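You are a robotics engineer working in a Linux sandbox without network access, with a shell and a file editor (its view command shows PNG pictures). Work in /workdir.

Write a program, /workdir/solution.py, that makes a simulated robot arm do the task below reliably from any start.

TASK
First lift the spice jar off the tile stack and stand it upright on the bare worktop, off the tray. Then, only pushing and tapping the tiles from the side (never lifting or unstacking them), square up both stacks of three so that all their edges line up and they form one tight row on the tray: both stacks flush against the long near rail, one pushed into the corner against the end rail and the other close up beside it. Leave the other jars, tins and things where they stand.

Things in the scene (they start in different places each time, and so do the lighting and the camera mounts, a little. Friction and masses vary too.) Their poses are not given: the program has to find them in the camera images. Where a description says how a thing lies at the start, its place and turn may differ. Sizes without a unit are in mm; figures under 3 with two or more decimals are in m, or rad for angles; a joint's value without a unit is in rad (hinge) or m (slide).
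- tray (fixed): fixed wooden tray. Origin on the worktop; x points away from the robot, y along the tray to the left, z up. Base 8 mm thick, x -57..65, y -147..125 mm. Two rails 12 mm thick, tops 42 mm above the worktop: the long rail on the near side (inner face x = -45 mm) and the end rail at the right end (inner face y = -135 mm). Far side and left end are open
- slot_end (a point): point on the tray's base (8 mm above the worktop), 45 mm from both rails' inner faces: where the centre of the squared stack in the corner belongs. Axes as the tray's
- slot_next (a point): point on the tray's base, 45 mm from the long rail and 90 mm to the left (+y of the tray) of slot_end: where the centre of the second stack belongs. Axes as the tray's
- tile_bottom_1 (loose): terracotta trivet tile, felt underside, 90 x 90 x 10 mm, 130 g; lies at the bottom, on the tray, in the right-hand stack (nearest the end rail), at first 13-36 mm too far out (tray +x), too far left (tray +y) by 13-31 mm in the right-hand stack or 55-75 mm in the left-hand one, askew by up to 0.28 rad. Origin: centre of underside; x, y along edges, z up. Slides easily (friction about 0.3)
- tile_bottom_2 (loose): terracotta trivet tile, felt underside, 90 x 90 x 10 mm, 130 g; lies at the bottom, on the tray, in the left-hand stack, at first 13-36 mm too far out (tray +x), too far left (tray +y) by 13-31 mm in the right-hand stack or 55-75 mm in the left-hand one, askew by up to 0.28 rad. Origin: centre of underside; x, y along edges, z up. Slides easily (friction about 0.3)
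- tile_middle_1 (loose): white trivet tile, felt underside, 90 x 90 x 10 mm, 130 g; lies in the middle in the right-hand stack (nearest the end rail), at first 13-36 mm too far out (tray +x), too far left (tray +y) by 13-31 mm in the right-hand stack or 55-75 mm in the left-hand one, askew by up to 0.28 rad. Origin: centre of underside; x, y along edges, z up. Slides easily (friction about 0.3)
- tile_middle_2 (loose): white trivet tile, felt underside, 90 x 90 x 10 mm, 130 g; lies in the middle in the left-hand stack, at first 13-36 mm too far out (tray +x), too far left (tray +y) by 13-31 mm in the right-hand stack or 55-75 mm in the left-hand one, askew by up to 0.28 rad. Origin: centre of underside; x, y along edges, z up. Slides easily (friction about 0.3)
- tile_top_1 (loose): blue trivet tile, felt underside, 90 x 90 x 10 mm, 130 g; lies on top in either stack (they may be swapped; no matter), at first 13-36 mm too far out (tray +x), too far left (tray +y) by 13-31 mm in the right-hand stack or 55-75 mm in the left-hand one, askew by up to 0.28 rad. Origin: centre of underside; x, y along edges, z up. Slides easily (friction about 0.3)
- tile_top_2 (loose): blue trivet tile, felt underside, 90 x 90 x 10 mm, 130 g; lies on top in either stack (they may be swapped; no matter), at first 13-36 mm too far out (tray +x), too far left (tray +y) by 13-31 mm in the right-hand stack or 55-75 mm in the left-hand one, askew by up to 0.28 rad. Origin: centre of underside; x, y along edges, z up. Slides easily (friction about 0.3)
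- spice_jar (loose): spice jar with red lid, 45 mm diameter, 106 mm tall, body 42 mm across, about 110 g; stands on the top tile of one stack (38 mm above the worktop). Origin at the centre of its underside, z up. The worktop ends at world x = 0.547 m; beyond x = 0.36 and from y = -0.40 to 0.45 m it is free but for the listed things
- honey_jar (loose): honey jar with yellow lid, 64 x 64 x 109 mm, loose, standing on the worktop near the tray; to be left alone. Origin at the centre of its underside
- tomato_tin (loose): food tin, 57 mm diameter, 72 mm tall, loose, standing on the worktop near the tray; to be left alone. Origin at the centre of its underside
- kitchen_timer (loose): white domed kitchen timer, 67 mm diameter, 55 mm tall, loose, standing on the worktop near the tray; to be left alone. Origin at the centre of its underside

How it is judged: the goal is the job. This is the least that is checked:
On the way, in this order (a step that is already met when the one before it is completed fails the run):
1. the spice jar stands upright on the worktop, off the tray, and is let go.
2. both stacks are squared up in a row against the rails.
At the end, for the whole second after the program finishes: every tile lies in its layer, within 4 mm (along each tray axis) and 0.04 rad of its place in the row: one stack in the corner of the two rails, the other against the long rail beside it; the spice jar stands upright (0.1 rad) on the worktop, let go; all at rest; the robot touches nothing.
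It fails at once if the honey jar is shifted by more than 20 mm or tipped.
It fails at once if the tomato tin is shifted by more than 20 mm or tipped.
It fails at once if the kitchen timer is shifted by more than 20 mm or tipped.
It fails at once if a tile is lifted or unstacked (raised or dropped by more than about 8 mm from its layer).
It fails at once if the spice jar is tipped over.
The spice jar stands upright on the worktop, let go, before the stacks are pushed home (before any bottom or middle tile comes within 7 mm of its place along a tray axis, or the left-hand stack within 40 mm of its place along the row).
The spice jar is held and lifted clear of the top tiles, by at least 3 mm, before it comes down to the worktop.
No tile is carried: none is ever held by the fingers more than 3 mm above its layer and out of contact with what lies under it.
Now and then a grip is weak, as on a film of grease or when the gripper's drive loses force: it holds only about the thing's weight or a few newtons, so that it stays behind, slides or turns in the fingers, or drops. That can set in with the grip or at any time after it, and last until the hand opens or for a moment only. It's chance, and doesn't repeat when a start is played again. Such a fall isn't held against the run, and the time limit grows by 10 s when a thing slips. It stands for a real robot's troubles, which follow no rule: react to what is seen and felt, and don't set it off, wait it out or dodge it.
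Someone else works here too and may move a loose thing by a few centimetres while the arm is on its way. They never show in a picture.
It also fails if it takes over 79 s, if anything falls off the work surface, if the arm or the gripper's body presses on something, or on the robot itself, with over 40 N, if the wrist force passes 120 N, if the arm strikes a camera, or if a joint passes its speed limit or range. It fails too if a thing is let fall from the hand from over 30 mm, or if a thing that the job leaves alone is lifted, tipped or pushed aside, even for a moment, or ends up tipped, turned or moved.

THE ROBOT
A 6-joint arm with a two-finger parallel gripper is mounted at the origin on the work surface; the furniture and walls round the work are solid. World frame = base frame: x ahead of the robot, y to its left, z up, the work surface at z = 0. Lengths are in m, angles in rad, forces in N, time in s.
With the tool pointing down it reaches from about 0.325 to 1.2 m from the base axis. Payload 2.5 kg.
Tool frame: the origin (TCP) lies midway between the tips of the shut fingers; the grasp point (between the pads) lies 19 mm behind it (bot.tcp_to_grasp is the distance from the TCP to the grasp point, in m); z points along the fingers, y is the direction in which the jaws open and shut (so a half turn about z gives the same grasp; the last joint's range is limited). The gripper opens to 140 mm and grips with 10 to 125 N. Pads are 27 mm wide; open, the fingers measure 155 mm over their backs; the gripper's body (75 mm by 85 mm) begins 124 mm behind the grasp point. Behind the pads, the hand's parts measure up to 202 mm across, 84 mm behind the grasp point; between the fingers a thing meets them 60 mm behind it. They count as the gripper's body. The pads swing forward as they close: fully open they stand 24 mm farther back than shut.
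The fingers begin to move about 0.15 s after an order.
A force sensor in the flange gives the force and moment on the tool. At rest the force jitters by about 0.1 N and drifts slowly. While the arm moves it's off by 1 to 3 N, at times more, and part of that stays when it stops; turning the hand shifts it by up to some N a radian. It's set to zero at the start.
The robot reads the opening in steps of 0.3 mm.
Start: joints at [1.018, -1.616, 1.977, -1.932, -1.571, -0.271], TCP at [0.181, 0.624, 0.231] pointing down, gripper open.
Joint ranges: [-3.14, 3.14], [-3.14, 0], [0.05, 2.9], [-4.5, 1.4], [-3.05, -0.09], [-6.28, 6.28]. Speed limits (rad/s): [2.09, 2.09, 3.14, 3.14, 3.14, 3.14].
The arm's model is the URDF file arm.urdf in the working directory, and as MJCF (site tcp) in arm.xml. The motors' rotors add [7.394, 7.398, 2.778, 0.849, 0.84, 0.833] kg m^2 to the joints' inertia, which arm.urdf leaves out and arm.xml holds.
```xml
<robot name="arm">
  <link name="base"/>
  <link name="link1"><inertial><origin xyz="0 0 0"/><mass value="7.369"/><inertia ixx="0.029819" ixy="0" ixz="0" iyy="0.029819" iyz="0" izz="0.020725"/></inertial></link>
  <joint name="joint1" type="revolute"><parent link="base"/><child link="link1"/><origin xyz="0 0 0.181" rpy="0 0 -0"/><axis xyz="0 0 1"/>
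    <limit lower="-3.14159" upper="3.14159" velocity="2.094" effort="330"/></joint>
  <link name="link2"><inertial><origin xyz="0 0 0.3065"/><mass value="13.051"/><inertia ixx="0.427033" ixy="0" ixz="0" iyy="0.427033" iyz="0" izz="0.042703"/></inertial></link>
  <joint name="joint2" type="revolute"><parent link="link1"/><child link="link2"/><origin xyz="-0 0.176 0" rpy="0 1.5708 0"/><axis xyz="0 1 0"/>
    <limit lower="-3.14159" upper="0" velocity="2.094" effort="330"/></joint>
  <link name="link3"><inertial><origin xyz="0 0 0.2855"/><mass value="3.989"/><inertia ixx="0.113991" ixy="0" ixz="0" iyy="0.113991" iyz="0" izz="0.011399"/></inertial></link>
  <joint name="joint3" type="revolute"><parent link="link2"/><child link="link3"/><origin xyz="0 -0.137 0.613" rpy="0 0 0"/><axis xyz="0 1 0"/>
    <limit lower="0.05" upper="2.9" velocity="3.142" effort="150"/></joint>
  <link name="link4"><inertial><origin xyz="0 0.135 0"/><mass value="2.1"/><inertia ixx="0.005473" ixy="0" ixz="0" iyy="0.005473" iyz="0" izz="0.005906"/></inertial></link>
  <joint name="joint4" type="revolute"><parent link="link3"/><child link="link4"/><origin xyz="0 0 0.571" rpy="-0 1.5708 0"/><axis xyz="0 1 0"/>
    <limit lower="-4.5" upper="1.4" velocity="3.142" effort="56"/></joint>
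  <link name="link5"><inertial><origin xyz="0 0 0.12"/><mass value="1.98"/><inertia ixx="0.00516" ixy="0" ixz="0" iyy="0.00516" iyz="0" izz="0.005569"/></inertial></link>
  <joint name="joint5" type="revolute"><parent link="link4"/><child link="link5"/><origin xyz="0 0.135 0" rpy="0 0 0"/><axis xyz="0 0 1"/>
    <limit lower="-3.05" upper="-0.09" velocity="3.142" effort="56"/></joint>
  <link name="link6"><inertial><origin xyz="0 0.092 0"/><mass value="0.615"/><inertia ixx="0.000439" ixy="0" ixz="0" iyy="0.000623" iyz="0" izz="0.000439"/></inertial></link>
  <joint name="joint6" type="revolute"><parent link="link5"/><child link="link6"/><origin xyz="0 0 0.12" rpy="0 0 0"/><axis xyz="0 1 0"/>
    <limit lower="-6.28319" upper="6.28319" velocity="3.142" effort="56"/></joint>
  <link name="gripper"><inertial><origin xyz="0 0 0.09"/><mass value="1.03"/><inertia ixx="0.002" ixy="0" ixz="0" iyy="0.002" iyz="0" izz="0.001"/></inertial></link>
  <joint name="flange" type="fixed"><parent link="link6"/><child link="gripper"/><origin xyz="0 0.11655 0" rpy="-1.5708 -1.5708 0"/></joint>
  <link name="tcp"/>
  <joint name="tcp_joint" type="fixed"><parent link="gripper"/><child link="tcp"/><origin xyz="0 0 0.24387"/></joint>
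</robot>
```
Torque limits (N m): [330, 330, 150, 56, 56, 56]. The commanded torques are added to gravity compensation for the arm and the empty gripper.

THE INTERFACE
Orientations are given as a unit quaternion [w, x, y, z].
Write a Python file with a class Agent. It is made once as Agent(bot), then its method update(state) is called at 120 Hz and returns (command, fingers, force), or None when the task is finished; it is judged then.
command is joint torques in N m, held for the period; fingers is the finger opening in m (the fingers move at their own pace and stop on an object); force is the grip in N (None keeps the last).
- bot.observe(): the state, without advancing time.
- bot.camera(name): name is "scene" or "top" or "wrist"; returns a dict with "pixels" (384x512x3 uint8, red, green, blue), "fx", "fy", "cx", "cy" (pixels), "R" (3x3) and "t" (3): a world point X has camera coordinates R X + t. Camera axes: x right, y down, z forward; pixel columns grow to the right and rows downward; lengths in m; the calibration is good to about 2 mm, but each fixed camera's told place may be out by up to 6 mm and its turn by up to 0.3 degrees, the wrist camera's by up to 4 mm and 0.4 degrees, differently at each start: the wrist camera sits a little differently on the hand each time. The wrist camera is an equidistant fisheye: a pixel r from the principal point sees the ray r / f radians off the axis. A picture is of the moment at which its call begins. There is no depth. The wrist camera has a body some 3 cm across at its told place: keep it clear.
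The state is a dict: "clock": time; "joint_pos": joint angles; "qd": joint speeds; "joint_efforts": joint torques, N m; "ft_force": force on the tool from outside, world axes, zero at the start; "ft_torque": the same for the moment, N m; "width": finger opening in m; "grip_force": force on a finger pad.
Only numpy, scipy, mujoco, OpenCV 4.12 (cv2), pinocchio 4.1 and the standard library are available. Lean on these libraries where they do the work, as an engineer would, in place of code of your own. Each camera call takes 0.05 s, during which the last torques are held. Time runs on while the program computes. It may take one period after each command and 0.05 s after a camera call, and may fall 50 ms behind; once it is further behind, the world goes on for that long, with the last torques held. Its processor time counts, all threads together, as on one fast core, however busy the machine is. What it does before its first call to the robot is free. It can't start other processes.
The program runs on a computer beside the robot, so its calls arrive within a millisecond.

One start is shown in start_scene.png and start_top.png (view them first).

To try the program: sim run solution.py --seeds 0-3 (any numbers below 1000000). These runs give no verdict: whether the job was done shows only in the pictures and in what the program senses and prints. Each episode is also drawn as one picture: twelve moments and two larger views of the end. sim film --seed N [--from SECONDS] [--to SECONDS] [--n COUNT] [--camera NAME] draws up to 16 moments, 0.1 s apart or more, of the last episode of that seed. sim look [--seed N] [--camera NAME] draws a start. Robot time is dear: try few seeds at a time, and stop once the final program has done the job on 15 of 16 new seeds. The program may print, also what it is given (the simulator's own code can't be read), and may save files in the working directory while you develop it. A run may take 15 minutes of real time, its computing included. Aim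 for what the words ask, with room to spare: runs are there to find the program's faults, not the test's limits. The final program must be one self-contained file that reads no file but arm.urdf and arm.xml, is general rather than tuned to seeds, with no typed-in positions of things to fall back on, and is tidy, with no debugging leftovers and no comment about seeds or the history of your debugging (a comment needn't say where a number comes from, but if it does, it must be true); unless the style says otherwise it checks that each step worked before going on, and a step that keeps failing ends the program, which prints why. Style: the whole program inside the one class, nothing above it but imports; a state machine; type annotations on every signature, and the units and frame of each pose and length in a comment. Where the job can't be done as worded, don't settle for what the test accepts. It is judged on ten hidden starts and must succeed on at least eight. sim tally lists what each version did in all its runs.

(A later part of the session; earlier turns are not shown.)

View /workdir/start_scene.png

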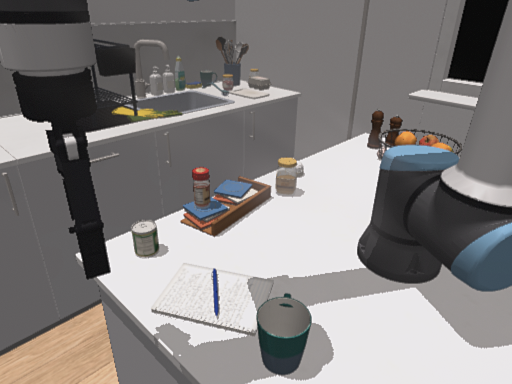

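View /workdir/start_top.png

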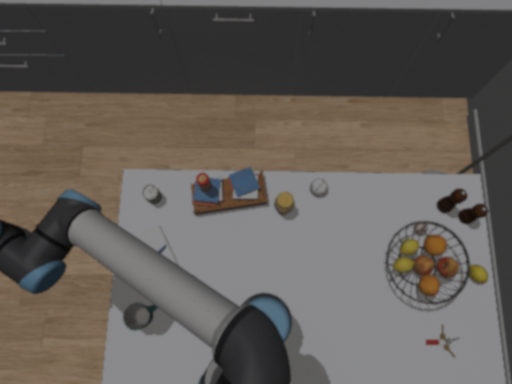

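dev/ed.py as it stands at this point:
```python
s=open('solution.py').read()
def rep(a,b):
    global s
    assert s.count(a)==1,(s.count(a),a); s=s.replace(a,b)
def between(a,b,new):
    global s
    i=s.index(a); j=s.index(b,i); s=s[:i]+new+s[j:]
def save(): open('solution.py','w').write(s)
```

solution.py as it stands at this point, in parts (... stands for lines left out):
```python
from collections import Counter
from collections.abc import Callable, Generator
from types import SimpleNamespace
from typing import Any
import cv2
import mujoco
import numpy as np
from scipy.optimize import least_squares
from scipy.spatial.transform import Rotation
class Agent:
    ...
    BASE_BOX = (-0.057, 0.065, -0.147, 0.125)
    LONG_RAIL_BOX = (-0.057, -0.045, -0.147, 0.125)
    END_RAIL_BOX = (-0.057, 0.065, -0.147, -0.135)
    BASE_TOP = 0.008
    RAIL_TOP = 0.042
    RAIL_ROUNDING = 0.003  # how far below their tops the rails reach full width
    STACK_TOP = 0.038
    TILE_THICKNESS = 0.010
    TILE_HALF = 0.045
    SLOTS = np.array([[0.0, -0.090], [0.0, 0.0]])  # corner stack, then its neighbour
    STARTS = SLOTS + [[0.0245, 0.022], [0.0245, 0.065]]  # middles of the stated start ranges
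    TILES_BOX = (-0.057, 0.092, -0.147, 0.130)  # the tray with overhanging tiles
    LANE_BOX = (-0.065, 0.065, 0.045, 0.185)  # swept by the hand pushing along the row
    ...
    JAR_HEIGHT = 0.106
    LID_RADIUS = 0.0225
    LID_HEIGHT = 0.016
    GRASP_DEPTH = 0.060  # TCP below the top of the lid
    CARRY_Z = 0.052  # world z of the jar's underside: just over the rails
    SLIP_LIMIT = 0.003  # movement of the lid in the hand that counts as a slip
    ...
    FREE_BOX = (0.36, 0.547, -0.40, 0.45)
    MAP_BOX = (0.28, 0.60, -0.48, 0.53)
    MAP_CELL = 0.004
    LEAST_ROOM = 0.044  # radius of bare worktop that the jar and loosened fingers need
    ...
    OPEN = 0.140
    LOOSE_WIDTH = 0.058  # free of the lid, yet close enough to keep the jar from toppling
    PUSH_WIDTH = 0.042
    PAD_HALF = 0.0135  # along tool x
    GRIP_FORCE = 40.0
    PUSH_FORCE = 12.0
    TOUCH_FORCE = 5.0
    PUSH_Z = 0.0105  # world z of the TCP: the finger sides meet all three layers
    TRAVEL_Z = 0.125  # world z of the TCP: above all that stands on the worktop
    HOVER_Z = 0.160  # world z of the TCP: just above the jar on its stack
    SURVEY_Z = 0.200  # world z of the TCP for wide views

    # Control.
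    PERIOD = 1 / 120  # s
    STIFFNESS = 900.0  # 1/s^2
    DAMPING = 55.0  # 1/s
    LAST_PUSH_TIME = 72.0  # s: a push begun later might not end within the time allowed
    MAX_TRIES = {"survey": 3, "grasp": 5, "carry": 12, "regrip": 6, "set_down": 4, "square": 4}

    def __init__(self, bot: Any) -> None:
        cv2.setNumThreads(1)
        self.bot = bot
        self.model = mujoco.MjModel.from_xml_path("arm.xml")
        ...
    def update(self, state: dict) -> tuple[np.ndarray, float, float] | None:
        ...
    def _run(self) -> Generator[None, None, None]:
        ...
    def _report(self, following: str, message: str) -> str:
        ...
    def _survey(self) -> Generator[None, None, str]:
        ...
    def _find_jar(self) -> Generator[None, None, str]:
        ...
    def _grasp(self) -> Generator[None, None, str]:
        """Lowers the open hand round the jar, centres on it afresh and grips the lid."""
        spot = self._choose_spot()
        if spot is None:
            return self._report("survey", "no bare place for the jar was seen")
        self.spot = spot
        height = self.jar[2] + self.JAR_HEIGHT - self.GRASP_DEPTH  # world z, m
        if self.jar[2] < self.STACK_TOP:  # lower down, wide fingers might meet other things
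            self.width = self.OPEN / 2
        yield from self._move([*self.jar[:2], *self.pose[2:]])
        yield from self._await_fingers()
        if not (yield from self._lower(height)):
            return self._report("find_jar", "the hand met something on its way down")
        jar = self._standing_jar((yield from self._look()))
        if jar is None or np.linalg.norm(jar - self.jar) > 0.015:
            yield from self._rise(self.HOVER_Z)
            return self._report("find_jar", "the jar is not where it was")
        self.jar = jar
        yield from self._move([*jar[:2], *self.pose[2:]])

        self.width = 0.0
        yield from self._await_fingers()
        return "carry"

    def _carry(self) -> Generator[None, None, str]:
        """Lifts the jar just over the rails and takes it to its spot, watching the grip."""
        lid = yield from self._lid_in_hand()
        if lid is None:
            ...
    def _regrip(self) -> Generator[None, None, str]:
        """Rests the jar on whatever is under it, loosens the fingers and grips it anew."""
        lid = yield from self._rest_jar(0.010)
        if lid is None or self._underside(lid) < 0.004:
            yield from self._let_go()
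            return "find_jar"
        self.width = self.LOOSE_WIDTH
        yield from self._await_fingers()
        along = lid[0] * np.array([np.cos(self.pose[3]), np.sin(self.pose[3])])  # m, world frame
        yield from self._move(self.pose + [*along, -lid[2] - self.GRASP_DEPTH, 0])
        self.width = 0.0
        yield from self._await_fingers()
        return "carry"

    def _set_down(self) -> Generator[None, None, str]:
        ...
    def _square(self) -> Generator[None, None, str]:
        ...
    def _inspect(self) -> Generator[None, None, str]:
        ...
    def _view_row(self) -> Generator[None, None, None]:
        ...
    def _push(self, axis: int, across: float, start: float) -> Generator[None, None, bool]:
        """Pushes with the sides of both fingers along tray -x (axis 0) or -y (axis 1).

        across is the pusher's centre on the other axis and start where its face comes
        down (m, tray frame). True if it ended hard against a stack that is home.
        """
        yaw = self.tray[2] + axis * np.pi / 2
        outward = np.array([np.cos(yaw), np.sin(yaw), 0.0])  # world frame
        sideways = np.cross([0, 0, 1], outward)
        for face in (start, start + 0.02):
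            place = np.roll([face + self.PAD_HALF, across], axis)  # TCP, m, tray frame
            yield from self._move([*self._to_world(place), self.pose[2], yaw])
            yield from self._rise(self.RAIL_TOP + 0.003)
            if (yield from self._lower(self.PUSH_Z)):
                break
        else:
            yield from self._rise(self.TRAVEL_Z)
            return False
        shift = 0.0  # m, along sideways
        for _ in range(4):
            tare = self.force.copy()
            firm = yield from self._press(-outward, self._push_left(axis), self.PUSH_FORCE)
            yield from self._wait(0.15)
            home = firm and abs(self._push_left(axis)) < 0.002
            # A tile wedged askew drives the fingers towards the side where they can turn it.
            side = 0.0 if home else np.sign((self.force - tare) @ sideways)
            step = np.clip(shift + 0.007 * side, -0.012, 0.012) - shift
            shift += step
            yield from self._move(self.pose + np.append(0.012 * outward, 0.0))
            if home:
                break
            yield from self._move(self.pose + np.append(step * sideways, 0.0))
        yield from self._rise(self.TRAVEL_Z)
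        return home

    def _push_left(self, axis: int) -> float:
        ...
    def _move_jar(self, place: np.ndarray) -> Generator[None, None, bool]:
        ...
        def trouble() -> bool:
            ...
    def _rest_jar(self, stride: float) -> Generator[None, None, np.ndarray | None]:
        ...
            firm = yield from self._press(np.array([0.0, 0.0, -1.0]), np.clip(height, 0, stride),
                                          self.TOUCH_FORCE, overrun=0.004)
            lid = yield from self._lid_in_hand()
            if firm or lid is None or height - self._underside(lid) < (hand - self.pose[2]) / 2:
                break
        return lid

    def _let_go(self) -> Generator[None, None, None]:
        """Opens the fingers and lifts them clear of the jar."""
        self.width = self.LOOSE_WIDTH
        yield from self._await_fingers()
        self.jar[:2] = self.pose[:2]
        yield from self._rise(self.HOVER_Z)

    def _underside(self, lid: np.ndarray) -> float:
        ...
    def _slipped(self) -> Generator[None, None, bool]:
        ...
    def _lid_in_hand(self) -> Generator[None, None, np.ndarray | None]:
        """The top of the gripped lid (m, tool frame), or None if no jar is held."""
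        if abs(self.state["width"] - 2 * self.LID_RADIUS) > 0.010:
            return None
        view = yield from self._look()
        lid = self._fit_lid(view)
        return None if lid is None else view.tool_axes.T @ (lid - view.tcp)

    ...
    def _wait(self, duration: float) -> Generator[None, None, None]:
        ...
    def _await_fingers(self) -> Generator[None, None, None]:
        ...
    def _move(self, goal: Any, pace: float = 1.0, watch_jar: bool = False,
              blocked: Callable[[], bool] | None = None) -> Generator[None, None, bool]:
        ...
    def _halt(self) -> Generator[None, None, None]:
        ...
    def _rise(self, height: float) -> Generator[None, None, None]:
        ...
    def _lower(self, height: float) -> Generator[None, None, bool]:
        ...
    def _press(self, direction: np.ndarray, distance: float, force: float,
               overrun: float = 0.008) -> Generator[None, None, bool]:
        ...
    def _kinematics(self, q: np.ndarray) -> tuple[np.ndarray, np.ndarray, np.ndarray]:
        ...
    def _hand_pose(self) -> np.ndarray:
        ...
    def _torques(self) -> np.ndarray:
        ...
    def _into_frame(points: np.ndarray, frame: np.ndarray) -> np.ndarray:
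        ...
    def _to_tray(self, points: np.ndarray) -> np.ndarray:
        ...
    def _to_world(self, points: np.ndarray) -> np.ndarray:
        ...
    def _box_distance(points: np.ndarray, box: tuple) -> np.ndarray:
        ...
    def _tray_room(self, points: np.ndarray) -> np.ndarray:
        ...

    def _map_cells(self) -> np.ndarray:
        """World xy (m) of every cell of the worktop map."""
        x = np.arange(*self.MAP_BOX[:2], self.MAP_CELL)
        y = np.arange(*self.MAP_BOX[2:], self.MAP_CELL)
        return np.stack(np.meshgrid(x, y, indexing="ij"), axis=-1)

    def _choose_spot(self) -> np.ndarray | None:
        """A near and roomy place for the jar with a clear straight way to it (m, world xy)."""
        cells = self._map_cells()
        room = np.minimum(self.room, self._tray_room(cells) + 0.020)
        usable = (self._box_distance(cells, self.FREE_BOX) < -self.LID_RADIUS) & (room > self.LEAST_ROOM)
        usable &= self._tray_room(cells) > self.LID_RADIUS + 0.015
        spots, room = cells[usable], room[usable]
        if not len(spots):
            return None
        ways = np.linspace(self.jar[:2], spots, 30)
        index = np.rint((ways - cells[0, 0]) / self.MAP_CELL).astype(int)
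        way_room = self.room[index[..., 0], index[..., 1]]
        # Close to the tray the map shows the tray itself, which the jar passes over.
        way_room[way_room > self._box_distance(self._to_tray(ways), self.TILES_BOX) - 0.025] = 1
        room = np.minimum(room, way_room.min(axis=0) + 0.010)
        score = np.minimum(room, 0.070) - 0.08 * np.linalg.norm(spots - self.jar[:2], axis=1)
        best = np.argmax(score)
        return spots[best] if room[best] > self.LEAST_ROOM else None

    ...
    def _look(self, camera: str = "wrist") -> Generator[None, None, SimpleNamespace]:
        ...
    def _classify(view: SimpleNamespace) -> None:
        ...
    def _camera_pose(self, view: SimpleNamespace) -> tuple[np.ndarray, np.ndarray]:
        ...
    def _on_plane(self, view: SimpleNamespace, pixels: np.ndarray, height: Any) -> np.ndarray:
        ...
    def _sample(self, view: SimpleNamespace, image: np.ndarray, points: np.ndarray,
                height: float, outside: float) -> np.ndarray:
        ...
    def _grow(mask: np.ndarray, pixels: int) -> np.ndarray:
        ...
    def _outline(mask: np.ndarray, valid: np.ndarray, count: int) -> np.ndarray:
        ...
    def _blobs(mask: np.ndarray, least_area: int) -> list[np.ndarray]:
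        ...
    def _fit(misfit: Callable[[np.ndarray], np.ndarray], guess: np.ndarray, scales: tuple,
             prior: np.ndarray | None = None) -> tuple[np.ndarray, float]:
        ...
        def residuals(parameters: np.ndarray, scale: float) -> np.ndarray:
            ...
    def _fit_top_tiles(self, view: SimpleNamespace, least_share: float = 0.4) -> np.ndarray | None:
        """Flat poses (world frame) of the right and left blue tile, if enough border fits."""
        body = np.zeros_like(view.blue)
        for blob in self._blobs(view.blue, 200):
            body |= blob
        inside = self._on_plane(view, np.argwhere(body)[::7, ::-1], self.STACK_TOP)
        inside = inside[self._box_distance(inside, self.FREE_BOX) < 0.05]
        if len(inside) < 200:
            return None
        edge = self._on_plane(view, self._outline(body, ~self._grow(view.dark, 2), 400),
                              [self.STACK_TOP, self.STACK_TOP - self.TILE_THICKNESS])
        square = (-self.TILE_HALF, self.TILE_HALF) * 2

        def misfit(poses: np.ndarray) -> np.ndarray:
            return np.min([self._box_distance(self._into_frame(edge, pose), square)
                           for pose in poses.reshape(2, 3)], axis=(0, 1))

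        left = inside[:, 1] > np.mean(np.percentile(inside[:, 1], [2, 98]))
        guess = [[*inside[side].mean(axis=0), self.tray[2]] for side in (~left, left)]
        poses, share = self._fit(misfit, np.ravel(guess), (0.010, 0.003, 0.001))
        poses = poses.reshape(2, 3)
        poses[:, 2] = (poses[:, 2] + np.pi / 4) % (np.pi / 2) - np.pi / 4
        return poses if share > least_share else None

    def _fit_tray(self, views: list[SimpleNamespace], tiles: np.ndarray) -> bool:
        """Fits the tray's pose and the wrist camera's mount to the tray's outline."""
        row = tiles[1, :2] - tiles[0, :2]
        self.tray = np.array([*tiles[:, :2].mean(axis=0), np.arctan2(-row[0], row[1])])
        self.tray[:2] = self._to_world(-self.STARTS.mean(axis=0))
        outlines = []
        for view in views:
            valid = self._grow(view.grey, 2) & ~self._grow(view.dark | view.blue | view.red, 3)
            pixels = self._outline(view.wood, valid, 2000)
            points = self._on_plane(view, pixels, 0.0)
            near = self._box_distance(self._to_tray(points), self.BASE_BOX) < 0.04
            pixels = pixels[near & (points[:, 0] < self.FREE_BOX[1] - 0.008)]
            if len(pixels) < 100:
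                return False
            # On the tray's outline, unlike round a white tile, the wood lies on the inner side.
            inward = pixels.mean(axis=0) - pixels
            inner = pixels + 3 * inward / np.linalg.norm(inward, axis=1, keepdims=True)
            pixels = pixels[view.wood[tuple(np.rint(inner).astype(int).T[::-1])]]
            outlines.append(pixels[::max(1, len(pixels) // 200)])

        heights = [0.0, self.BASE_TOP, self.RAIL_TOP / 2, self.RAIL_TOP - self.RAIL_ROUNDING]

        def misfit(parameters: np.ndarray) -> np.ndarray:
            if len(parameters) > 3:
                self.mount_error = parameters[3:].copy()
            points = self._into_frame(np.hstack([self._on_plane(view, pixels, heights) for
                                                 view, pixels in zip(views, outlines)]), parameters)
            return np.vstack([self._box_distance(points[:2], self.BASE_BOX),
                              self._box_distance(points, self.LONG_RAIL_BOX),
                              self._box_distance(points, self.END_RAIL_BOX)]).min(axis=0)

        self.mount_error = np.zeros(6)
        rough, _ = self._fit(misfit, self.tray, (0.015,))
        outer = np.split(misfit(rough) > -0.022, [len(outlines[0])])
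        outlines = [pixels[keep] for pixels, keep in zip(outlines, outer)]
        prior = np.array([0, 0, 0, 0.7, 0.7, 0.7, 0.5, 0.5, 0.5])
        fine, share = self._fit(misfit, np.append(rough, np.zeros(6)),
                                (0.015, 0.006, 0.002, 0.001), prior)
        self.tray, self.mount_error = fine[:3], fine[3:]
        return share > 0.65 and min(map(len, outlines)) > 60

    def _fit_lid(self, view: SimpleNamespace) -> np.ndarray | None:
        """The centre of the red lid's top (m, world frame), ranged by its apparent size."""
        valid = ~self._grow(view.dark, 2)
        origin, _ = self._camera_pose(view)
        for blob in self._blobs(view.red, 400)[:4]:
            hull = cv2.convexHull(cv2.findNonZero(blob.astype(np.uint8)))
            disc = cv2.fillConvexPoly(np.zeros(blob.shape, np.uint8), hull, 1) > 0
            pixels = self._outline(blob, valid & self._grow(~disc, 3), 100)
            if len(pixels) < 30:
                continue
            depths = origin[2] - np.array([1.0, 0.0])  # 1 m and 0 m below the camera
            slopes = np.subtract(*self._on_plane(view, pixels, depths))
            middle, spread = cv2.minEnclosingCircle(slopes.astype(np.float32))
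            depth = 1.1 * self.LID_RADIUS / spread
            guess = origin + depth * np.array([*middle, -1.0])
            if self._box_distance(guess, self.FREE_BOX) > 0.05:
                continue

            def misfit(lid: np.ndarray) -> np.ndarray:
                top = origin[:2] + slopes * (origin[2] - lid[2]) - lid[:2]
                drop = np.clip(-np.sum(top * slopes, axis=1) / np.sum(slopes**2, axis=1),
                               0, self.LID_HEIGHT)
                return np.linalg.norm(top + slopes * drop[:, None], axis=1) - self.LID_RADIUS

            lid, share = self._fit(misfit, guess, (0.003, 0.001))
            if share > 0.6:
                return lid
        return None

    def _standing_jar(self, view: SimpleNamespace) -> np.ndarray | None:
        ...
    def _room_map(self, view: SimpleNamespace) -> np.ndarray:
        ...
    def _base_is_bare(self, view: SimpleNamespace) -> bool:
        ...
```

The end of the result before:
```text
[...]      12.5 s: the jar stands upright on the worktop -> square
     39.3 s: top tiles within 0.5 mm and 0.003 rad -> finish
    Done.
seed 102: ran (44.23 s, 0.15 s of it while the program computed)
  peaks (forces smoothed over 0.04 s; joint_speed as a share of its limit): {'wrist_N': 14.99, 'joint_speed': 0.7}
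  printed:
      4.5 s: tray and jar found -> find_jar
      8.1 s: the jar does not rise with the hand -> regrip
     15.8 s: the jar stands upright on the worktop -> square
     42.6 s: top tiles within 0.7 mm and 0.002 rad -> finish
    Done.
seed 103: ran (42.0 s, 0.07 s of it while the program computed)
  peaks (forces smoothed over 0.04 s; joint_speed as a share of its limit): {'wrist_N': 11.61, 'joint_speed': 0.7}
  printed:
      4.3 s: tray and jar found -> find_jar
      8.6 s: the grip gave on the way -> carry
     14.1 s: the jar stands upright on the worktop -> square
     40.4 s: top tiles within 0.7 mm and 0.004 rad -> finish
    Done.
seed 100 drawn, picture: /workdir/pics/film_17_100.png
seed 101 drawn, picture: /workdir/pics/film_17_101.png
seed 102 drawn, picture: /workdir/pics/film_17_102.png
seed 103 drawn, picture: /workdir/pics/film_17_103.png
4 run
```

```bash
cd /workdir; python - <<'E'
import sys; sys.path.insert(0,'dev')
import ed
from ed import *
rep('''        return None if lid is None else view.tool_axes.T @ (lid - view.tcp)''','''        if lid is None:  # a jar that is felt but not seen must not be taken for lost
            return self.held_lid if self.state["grip_force"] > 1.0 else None
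        return view.tool_axes.T @ (lid - view.tcp)''')
rep('''        yield from self._move([*jar[:2], *self.pose[2:]])

        self.width = 0.0
        yield from self._await_fingers()
''','''        yield from self._move([*jar[:2], *self.pose[2:]])
        yield from self._grip()
''')
rep('''        self.width = 0.0
        yield from self._await_fingers()
        return "carry"''','''        yield from self._grip()
        return "carry"''')
rep('''    def _let_go(self)''','''    def _grip(self) -> Generator[None, None, None]:
        """Shuts the fingers on the jar."""
        self.held_lid = np.array([0.0, 0.0, -self.GRASP_DEPTH])
        self.width = 0.0
        yield from self._await_fingers()

    def _let_go(self)''')
rep("LAST_PUSH_TIME = 72.0","LAST_PUSH_TIME = 70.0")
ed.s=ed.s.replace("_push_left","_push_to_go")
rep("""        spots, room = cells[usable], room[usable]""","""        spots, room = cells[usable], room[usable]""")
rep("""        usable = (self._box_distance(cells, self.FREE_BOX) < -self.LID_RADIUS) & (room > self.LEAST_ROOM)
""","""        usable = room > self.LEAST_ROOM
        usable &= self._box_distance(cells, self.FREE_BOX) < -self.LID_RADIUS
""")
rep("        inside = self._on_plane(view, np.argwhere(body)","        inside = self._on_plane(view, np.argwhere(body)")
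rep("""    def _choose_spot""","""    def _choose_spot""")
rep("""        # Close to the tray the map""","""        # Close to the tray the map""")
rep("""        ways = np.linspace(self.jar[:2], spots, 30)
""","""        ways = np.linspace(self.jar[:2], spots, 30)  # m, world xy
""")
rep("""            middle, spread = cv2.minEnclosingCircle(slopes.astype(np.float32))
            depth = 1.1 * self.LID_RADIUS / spread
            guess = origin + depth * np.array([*middle, -1.0])
""","""            middle, spread = cv2.minEnclosingCircle(slopes.astype(np.float32))
            depth = 1.1 * self.LID_RADIUS / spread  # m: the lid's side widens its outline
            guess = origin + depth * np.array([*middle, -1.0])  # m, world frame
""")
rep("""        heights = [0.0, self.BASE_TOP""","""        # World z (m) at which a ray may graze the tray.
        heights = [0.0, self.BASE_TOP""")
save()
E
awk 'length>100{print FILENAME": "FNR}' solution.py; sim run solution.py --seeds 200-207 | grep -v drawn
```

```text
seed 200: ran (40.73 s, 0.05 s of it while the program computed)
  peaks (forces smoothed over 0.04 s; joint_speed as a share of its limit): {'wrist_N': 12.71, 'joint_speed': 0.72}
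  printed:
      4.0 s: tray and jar found -> find_jar
     12.2 s: the jar stands upright on the worktop -> square
     39.1 s: top tiles within 0.8 mm and 0.003 rad -> finish
    Done.
seed 201: ran (40.47 s, 0.07 s of it while the program computed)
  peaks (forces smoothed over 0.04 s; joint_speed as a share of its limit): {'wrist_N': 11.74, 'joint_speed': 0.72}
  printed:
      3.9 s: tray and jar found -> find_jar
     12.3 s: the jar stands upright on the worktop -> square
     38.9 s: top tiles within 0.4 mm and 0.002 rad -> finish
    Done.
seed 202: ran (41.83 s, 0.1 s of it while the program computed)
  peaks (forces smoothed over 0.04 s; joint_speed as a share of its limit): {'wrist_N': 11.9, 'joint_speed': 0.69}
  printed:
      4.3 s: tray and jar found -> find_jar
     13.6 s: the jar stands upright on the worktop -> square
     40.2 s: top tiles within 0.5 mm and 0.001 rad -> finish
    Done.
seed 203: ran (41.34 s, 0.1 s of it while the program computed)
  peaks (forces smoothed over 0.04 s; joint_speed as a share of its limit): {'wrist_N': 11.53, 'joint_speed': 0.73}
  printed:
      3.9 s: tray and jar found -> find_jar
     13.2 s: the jar stands upright on the worktop -> square
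     39.7 s: top tiles within 0.8 mm and 0.004 rad -> finish
    Done.
seed 204: ran (41.47 s, 0.12 s of it while the program computed)
  peaks (forces smoothed over 0.04 s; joint_speed as a share of its limit): {'wrist_N': 11.93, 'joint_speed': 0.7}
  printed:
      4.4 s: tray and jar found -> find_jar
     12.8 s: the jar stands upright on the worktop -> square
     39.9 s: top tiles within 0.6 mm and 0.003 rad -> finish
    Done.
seed 205: ran (40.38 s, 0.1 s of it while the program computed)
  peaks (forces smoothed over 0.04 s; joint_speed as a share of its limit): {'wrist_N': 11.67, 'joint_speed': 0.72}
  printed:
      3.9 s: tray and jar found -> find_jar
     12.1 s: the jar stands upright on the worktop -> square
     38.8 s: top tiles within 0.8 mm and 0.001 rad -> finish
    Done.
seed 206: ran (41.75 s, 0.07 s of it while the program computed)
  peaks (forces smoothed over 0.04 s; joint_speed as a share of its limit): {'wrist_N': 11.36, 'joint_speed': 0.7}
  printed:
      4.2 s: tray and jar found -> find_jar
     13.3 s: the jar stands upright on the worktop -> square
     40.1 s: top tiles within 0.4 mm and 0.002 rad -> finish
    Done.
seed 207: ran (41.55 s, 0.07 s of it while the program computed)
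  peaks (forces smoothed over 0.04 s; joint_speed as a share of its limit): {'wrist_N': 11.54, 'joint_speed': 0.69}
  printed:
      4.4 s: tray and jar found -> find_jar
     13.3 s: the jar stands upright on the worktop -> square
     40.0 s: top tiles within 0.6 mm and 0.007 rad -> finish
    Done.
8 run
```

```bash
cd /workdir; sim run solution.py --seeds 208-215 | grep -v drawn; python - <<'E'
import cv2,glob,numpy as np
for name,rg in (('a',range(200,208)),('b',range(208,216))):
    T=[]
    for s in rg:
        im=cv2.imread(glob.glob(f'pics/film_*_{s}.png')[0]); T.append(cv2.putText(np.hstack([im[760:1010,:600],im[800:1050,720:1080]]),str(s),(5,20),0,.7,(0,255,0),2))
    cv2.imwrite(f'pics/{name}.png',np.vstack([np.hstack(T[i:i+2]) for i in range(0,8,2)]))
E
```

View /workdir/pics/a.png

View /workdir/pics/b.png

```text
seed 208: ran (43.5 s, 0.06 s of it while the program computed)
  peaks (forces smoothed over 0.04 s; joint_speed as a share of its limit): {'wrist_N': 11.52, 'joint_speed': 0.73}
  printed:
      3.7 s: tray and jar found -> find_jar
      7.3 s: the jar does not rise with the hand -> regrip
     15.3 s: the jar stands upright on the worktop -> square
     41.9 s: top tiles within 0.6 mm and 0.002 rad -> finish
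    Done.
seed 209: ran (41.68 s, 0.06 s of it while the program computed)
  peaks (forces smoothed over 0.04 s; joint_speed as a share of its limit): {'wrist_N': 11.4, 'joint_speed': 0.71}
  printed:
      4.1 s: tray and jar found -> find_jar
     13.3 s: the jar stands upright on the worktop -> square
     40.1 s: top tiles within 0.6 mm and 0.004 rad -> finish
    Done.
seed 210: ran (42.11 s)
  peaks (forces smoothed over 0.04 s; joint_speed as a share of its limit): {'wrist_N': 12.15, 'joint_speed': 0.69}
  printed:
      4.5 s: tray and jar found -> find_jar
     13.7 s: the jar stands upright on the worktop -> square
     40.5 s: top tiles within 0.6 mm and 0.003 rad -> finish
    Done.
seed 211: ran (13.92 s, 0.16 s of it while the program computed)
  peaks (forces smoothed over 0.04 s; joint_speed as a share of its limit): {'wrist_N': 9.59, 'joint_speed': 0.87}
  printed:
      4.1 s: tray and jar found -> find_jar
      4.9 s: no bare place for the jar was seen -> survey
      7.8 s: tray and jar found -> find_jar
      8.7 s: no bare place for the jar was seen -> survey
     11.6 s: tray and jar found -> find_jar
     12.3 s: no bare place for the jar was seen -> survey
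     12.3 s: step 'survey' keeps failing -> give_up
    Stopped: the job is not done.
seed 212: ran (51.63 s, 0.12 s of it while the program computed)
  peaks (forces smoothed over 0.04 s; joint_speed as a share of its limit): {'wrist_N': 12.07, 'joint_speed': 0.69}
  printed:
      4.4 s: tray and jar found -> find_jar
     12.7 s: the jar stands upright on the worktop -> square
     22.5 s: a push did not end where the stack belongs -> square
     31.7 s: a push did not end where the stack belongs -> square
     40.9 s: a push did not end where the stack belongs -> square
     50.0 s: a push did not end where the stack belongs -> square
     50.0 s: step 'square' keeps failing -> give_up
    Stopped: the job is not done.
seed 213: ran (40.92 s, 0.06 s of it while the program computed)
  peaks (forces smoothed over 0.04 s; joint_speed as a share of its limit): {'wrist_N': 12.03, 'joint_speed': 0.7}
  printed:
      4.2 s: tray and jar found -> find_jar
     12.7 s: the jar stands upright on the worktop -> square
     39.3 s: top tiles within 0.6 mm and 0.004 rad -> finish
    Done.
seed 214: ran (40.52 s, 0.07 s of it while the program computed)
  peaks (forces smoothed over 0.04 s; joint_speed as a share of its limit): {'wrist_N': 11.54, 'joint_speed': 0.7}
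  printed:
      4.2 s: tray and jar found -> find_jar
     12.5 s: the jar stands upright on the worktop -> square
     38.9 s: top tiles within 0.4 mm and 0.004 rad -> finish
    Done.
seed 215: ran (40.59 s, 0.07 s of it while the program computed)
  peaks (forces smoothed over 0.04 s; joint_speed as a share of its limit): {'wrist_N': 11.48, 'joint_speed': 0.7}
  printed:
      4.3 s: tray and jar found -> find_jar
     12.6 s: the jar stands upright on the worktop -> square
     39.0 s: top tiles within 1.0 mm and 0.005 rad -> finish
    Done.
8 run
```

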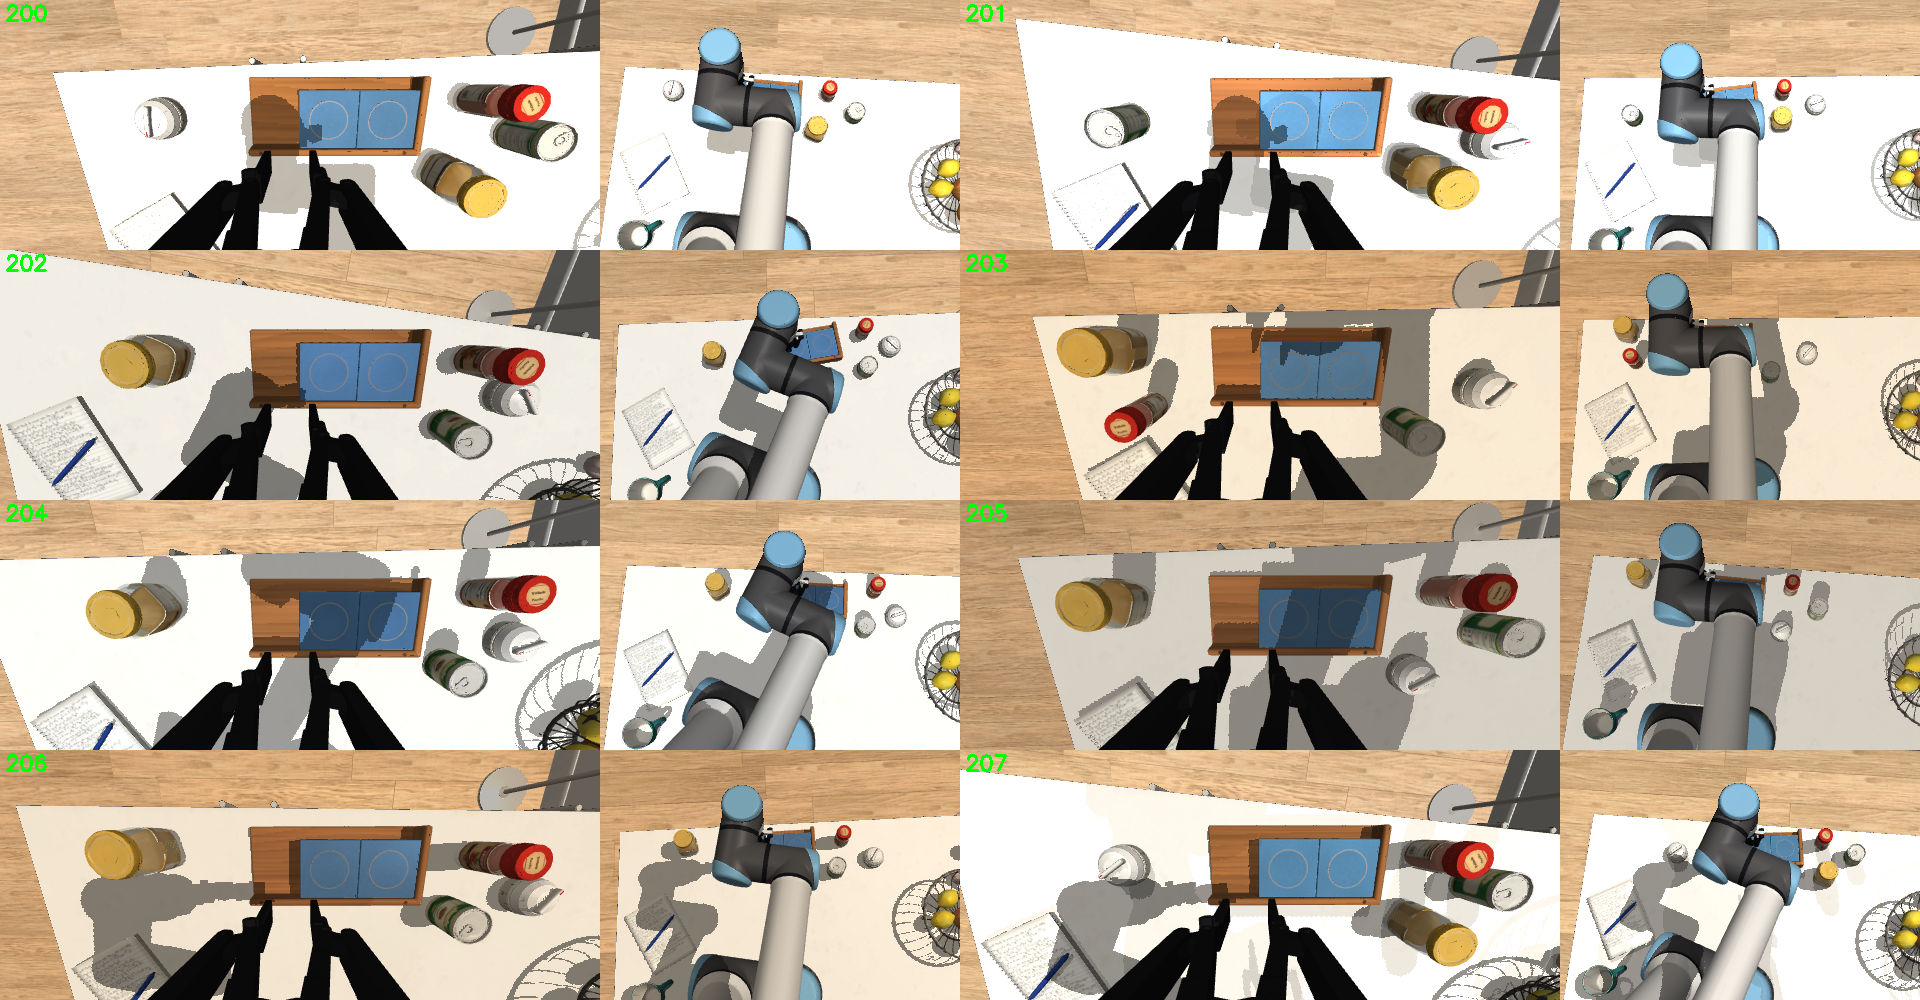

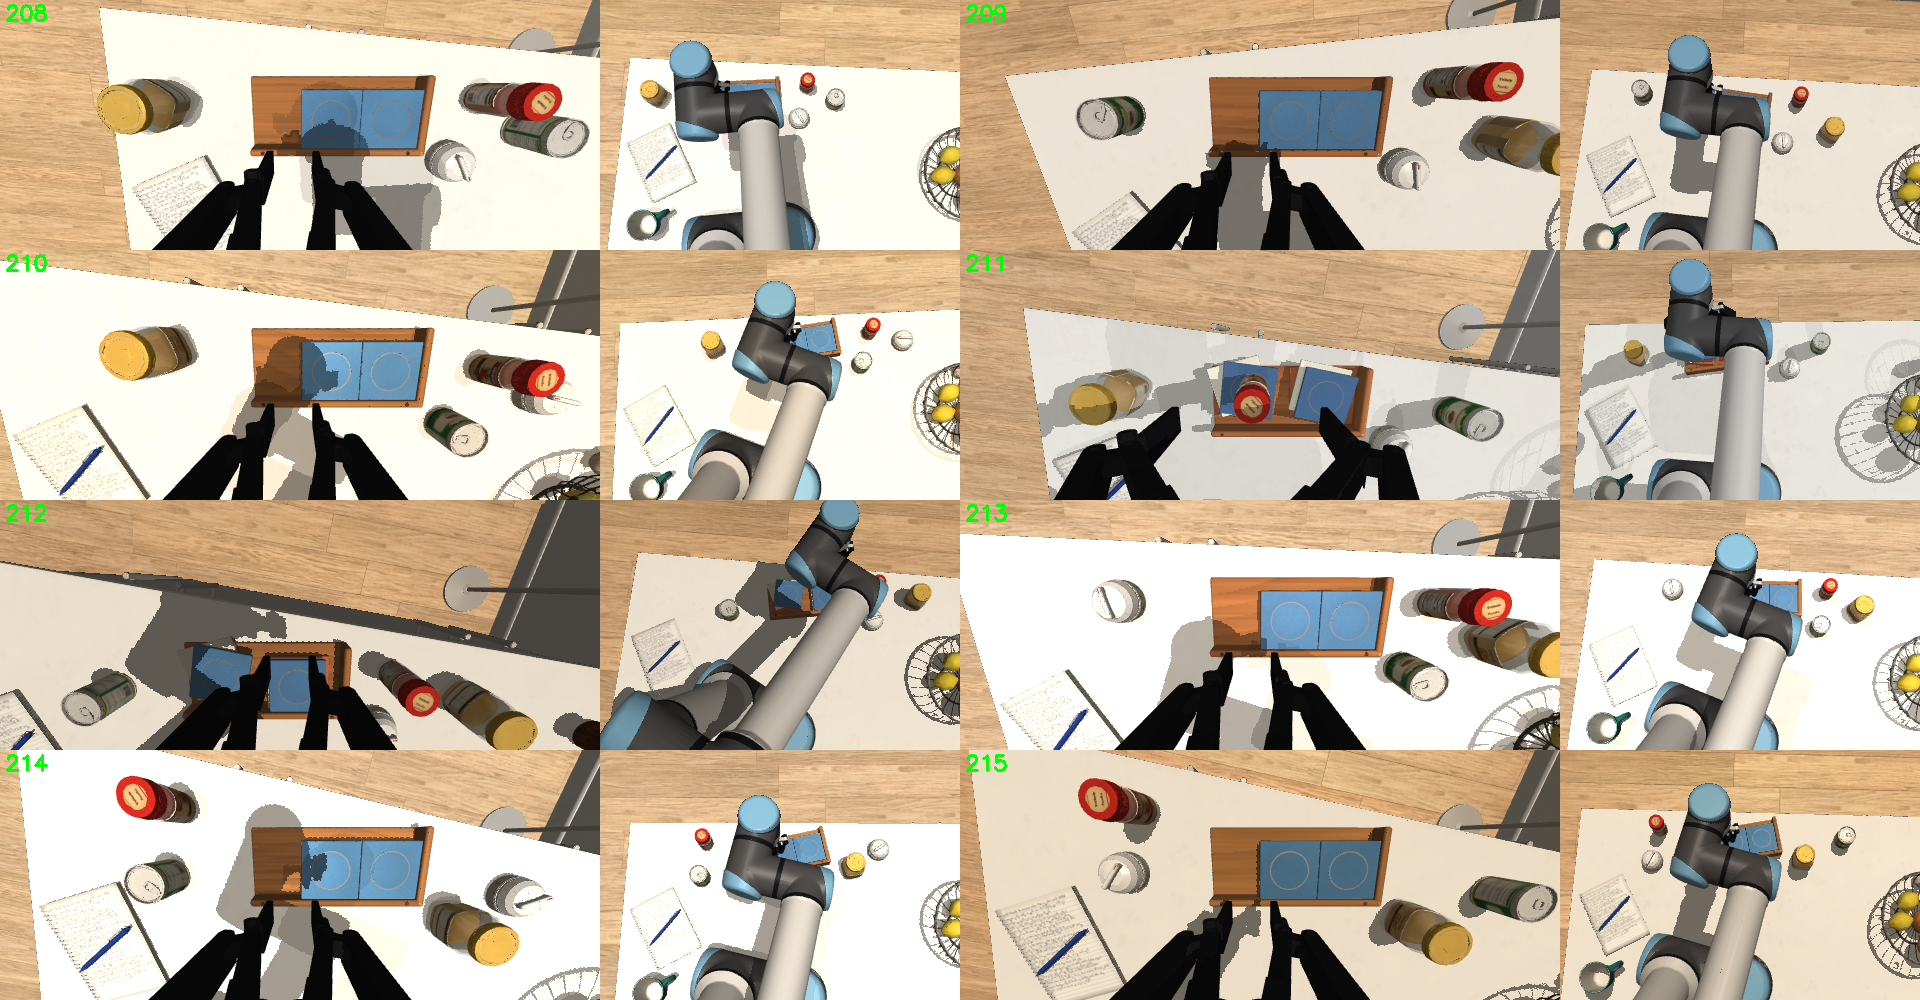

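```bash
cd /workdir; cat > dev/short.py <<'E'

_Log=Agent
class Agent(_Log):
    def update(s,st):
        if st['clock']>24: s.dump(); return None
        return super().update(st)
E
cat solution.py dev/tail.py dev/short.py > dev/logged.py; sim run dev/logged.py --seeds 211,212
```

```text
seed 211: ran (13.92 s, 0.12 s of it while the program computed)
  peaks (forces smoothed over 0.04 s; joint_speed as a share of its limit): {'wrist_N': 4.92, 'joint_speed': 0.87}
  printed:
      tray [0.4394 0.0817 0.1207] mount [ 0.0009  0.0006 -0.0016  0.0002  0.001   0.0002]
      4.1 s: tray and jar found -> find_jar
      4.9 jar [0.4697 0.1346 0.038 ] lid [0.4691 0.1345 0.1424]
      4.9 s: no bare place for the jar was seen -> survey
      tray [0.4397 0.0819 0.1212] mount [ 0.0013  0.0006 -0.0022 -0.0001  0.0002 -0.0001]
      7.8 s: tray and jar found -> find_jar
      8.7 jar [0.4694 0.1342 0.038 ] lid [0.4697 0.1342 0.1447]
      8.7 s: no bare place for the jar was seen -> survey
      tray [0.439  0.0815 0.1218] mount [ 0.0006  0.0012 -0.0009  0.0014  0.0013  0.0002]
     11.6 s: tray and jar found -> find_jar
      12.3 jar [0.4693 0.1348 0.038 ] lid [0.4686 0.1348 0.1417]
     12.3 s: no bare place for the jar was seen -> survey
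     12.3 s: step 'survey' keeps failing -> give_up
    Stopped: the job is not done.
    data/run_439_82.pkl
seed 212: ran (25.31 s, 0.08 s of it while the program computed)
  peaks (forces smoothed over 0.04 s; joint_speed as a share of its limit): {'wrist_N': 11.44, 'joint_speed': 0.69}
  printed:
      tray [ 0.4237 -0.0433  0.178 ] mount [-0.0003 -0.0007 -0.0011  0.0021  0.0001  0.0001]
      4.4 s: tray and jar found -> find_jar
      5.2 jar [ 0.461  -0.0997  0.038 ] lid [ 0.4612 -0.0996  0.1445]
      spot [ 0.476 -0.256] [ 0.0138 -0.2186] room 0.060
      6.5 jar [ 0.4616 -0.099   0.038 ] lid [ 0.4613 -0.099   0.1433]
      7.44 inhand [ 0.0001 -0.0033 -0.06  ] w 0.0434 g 39.7
      setdown True exp 0.0513 got 0.0515
      12.7 jar [ 0.4751 -0.2528  0.    ] lid [ 0.473  -0.2529  0.0991]
     12.7 s: the jar stands upright on the worktop -> square
        press True exp 0.0845 got 0.0810
        press True exp 0.0138 got 0.0103
        press True exp 0.0139 got 0.0104
        press True exp 0.0140 got 0.0105
      22.5 push [ 0.     -0.068   0.1295] False
     22.5 s: a push did not end where the stack belongs -> square
    data/run_424_-43.pkl
seed 211 drawn, picture: /workdir/pics/film_35_211.png
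seed 212 drawn, picture: /workdir/pics/film_35_212.png
2 run
```

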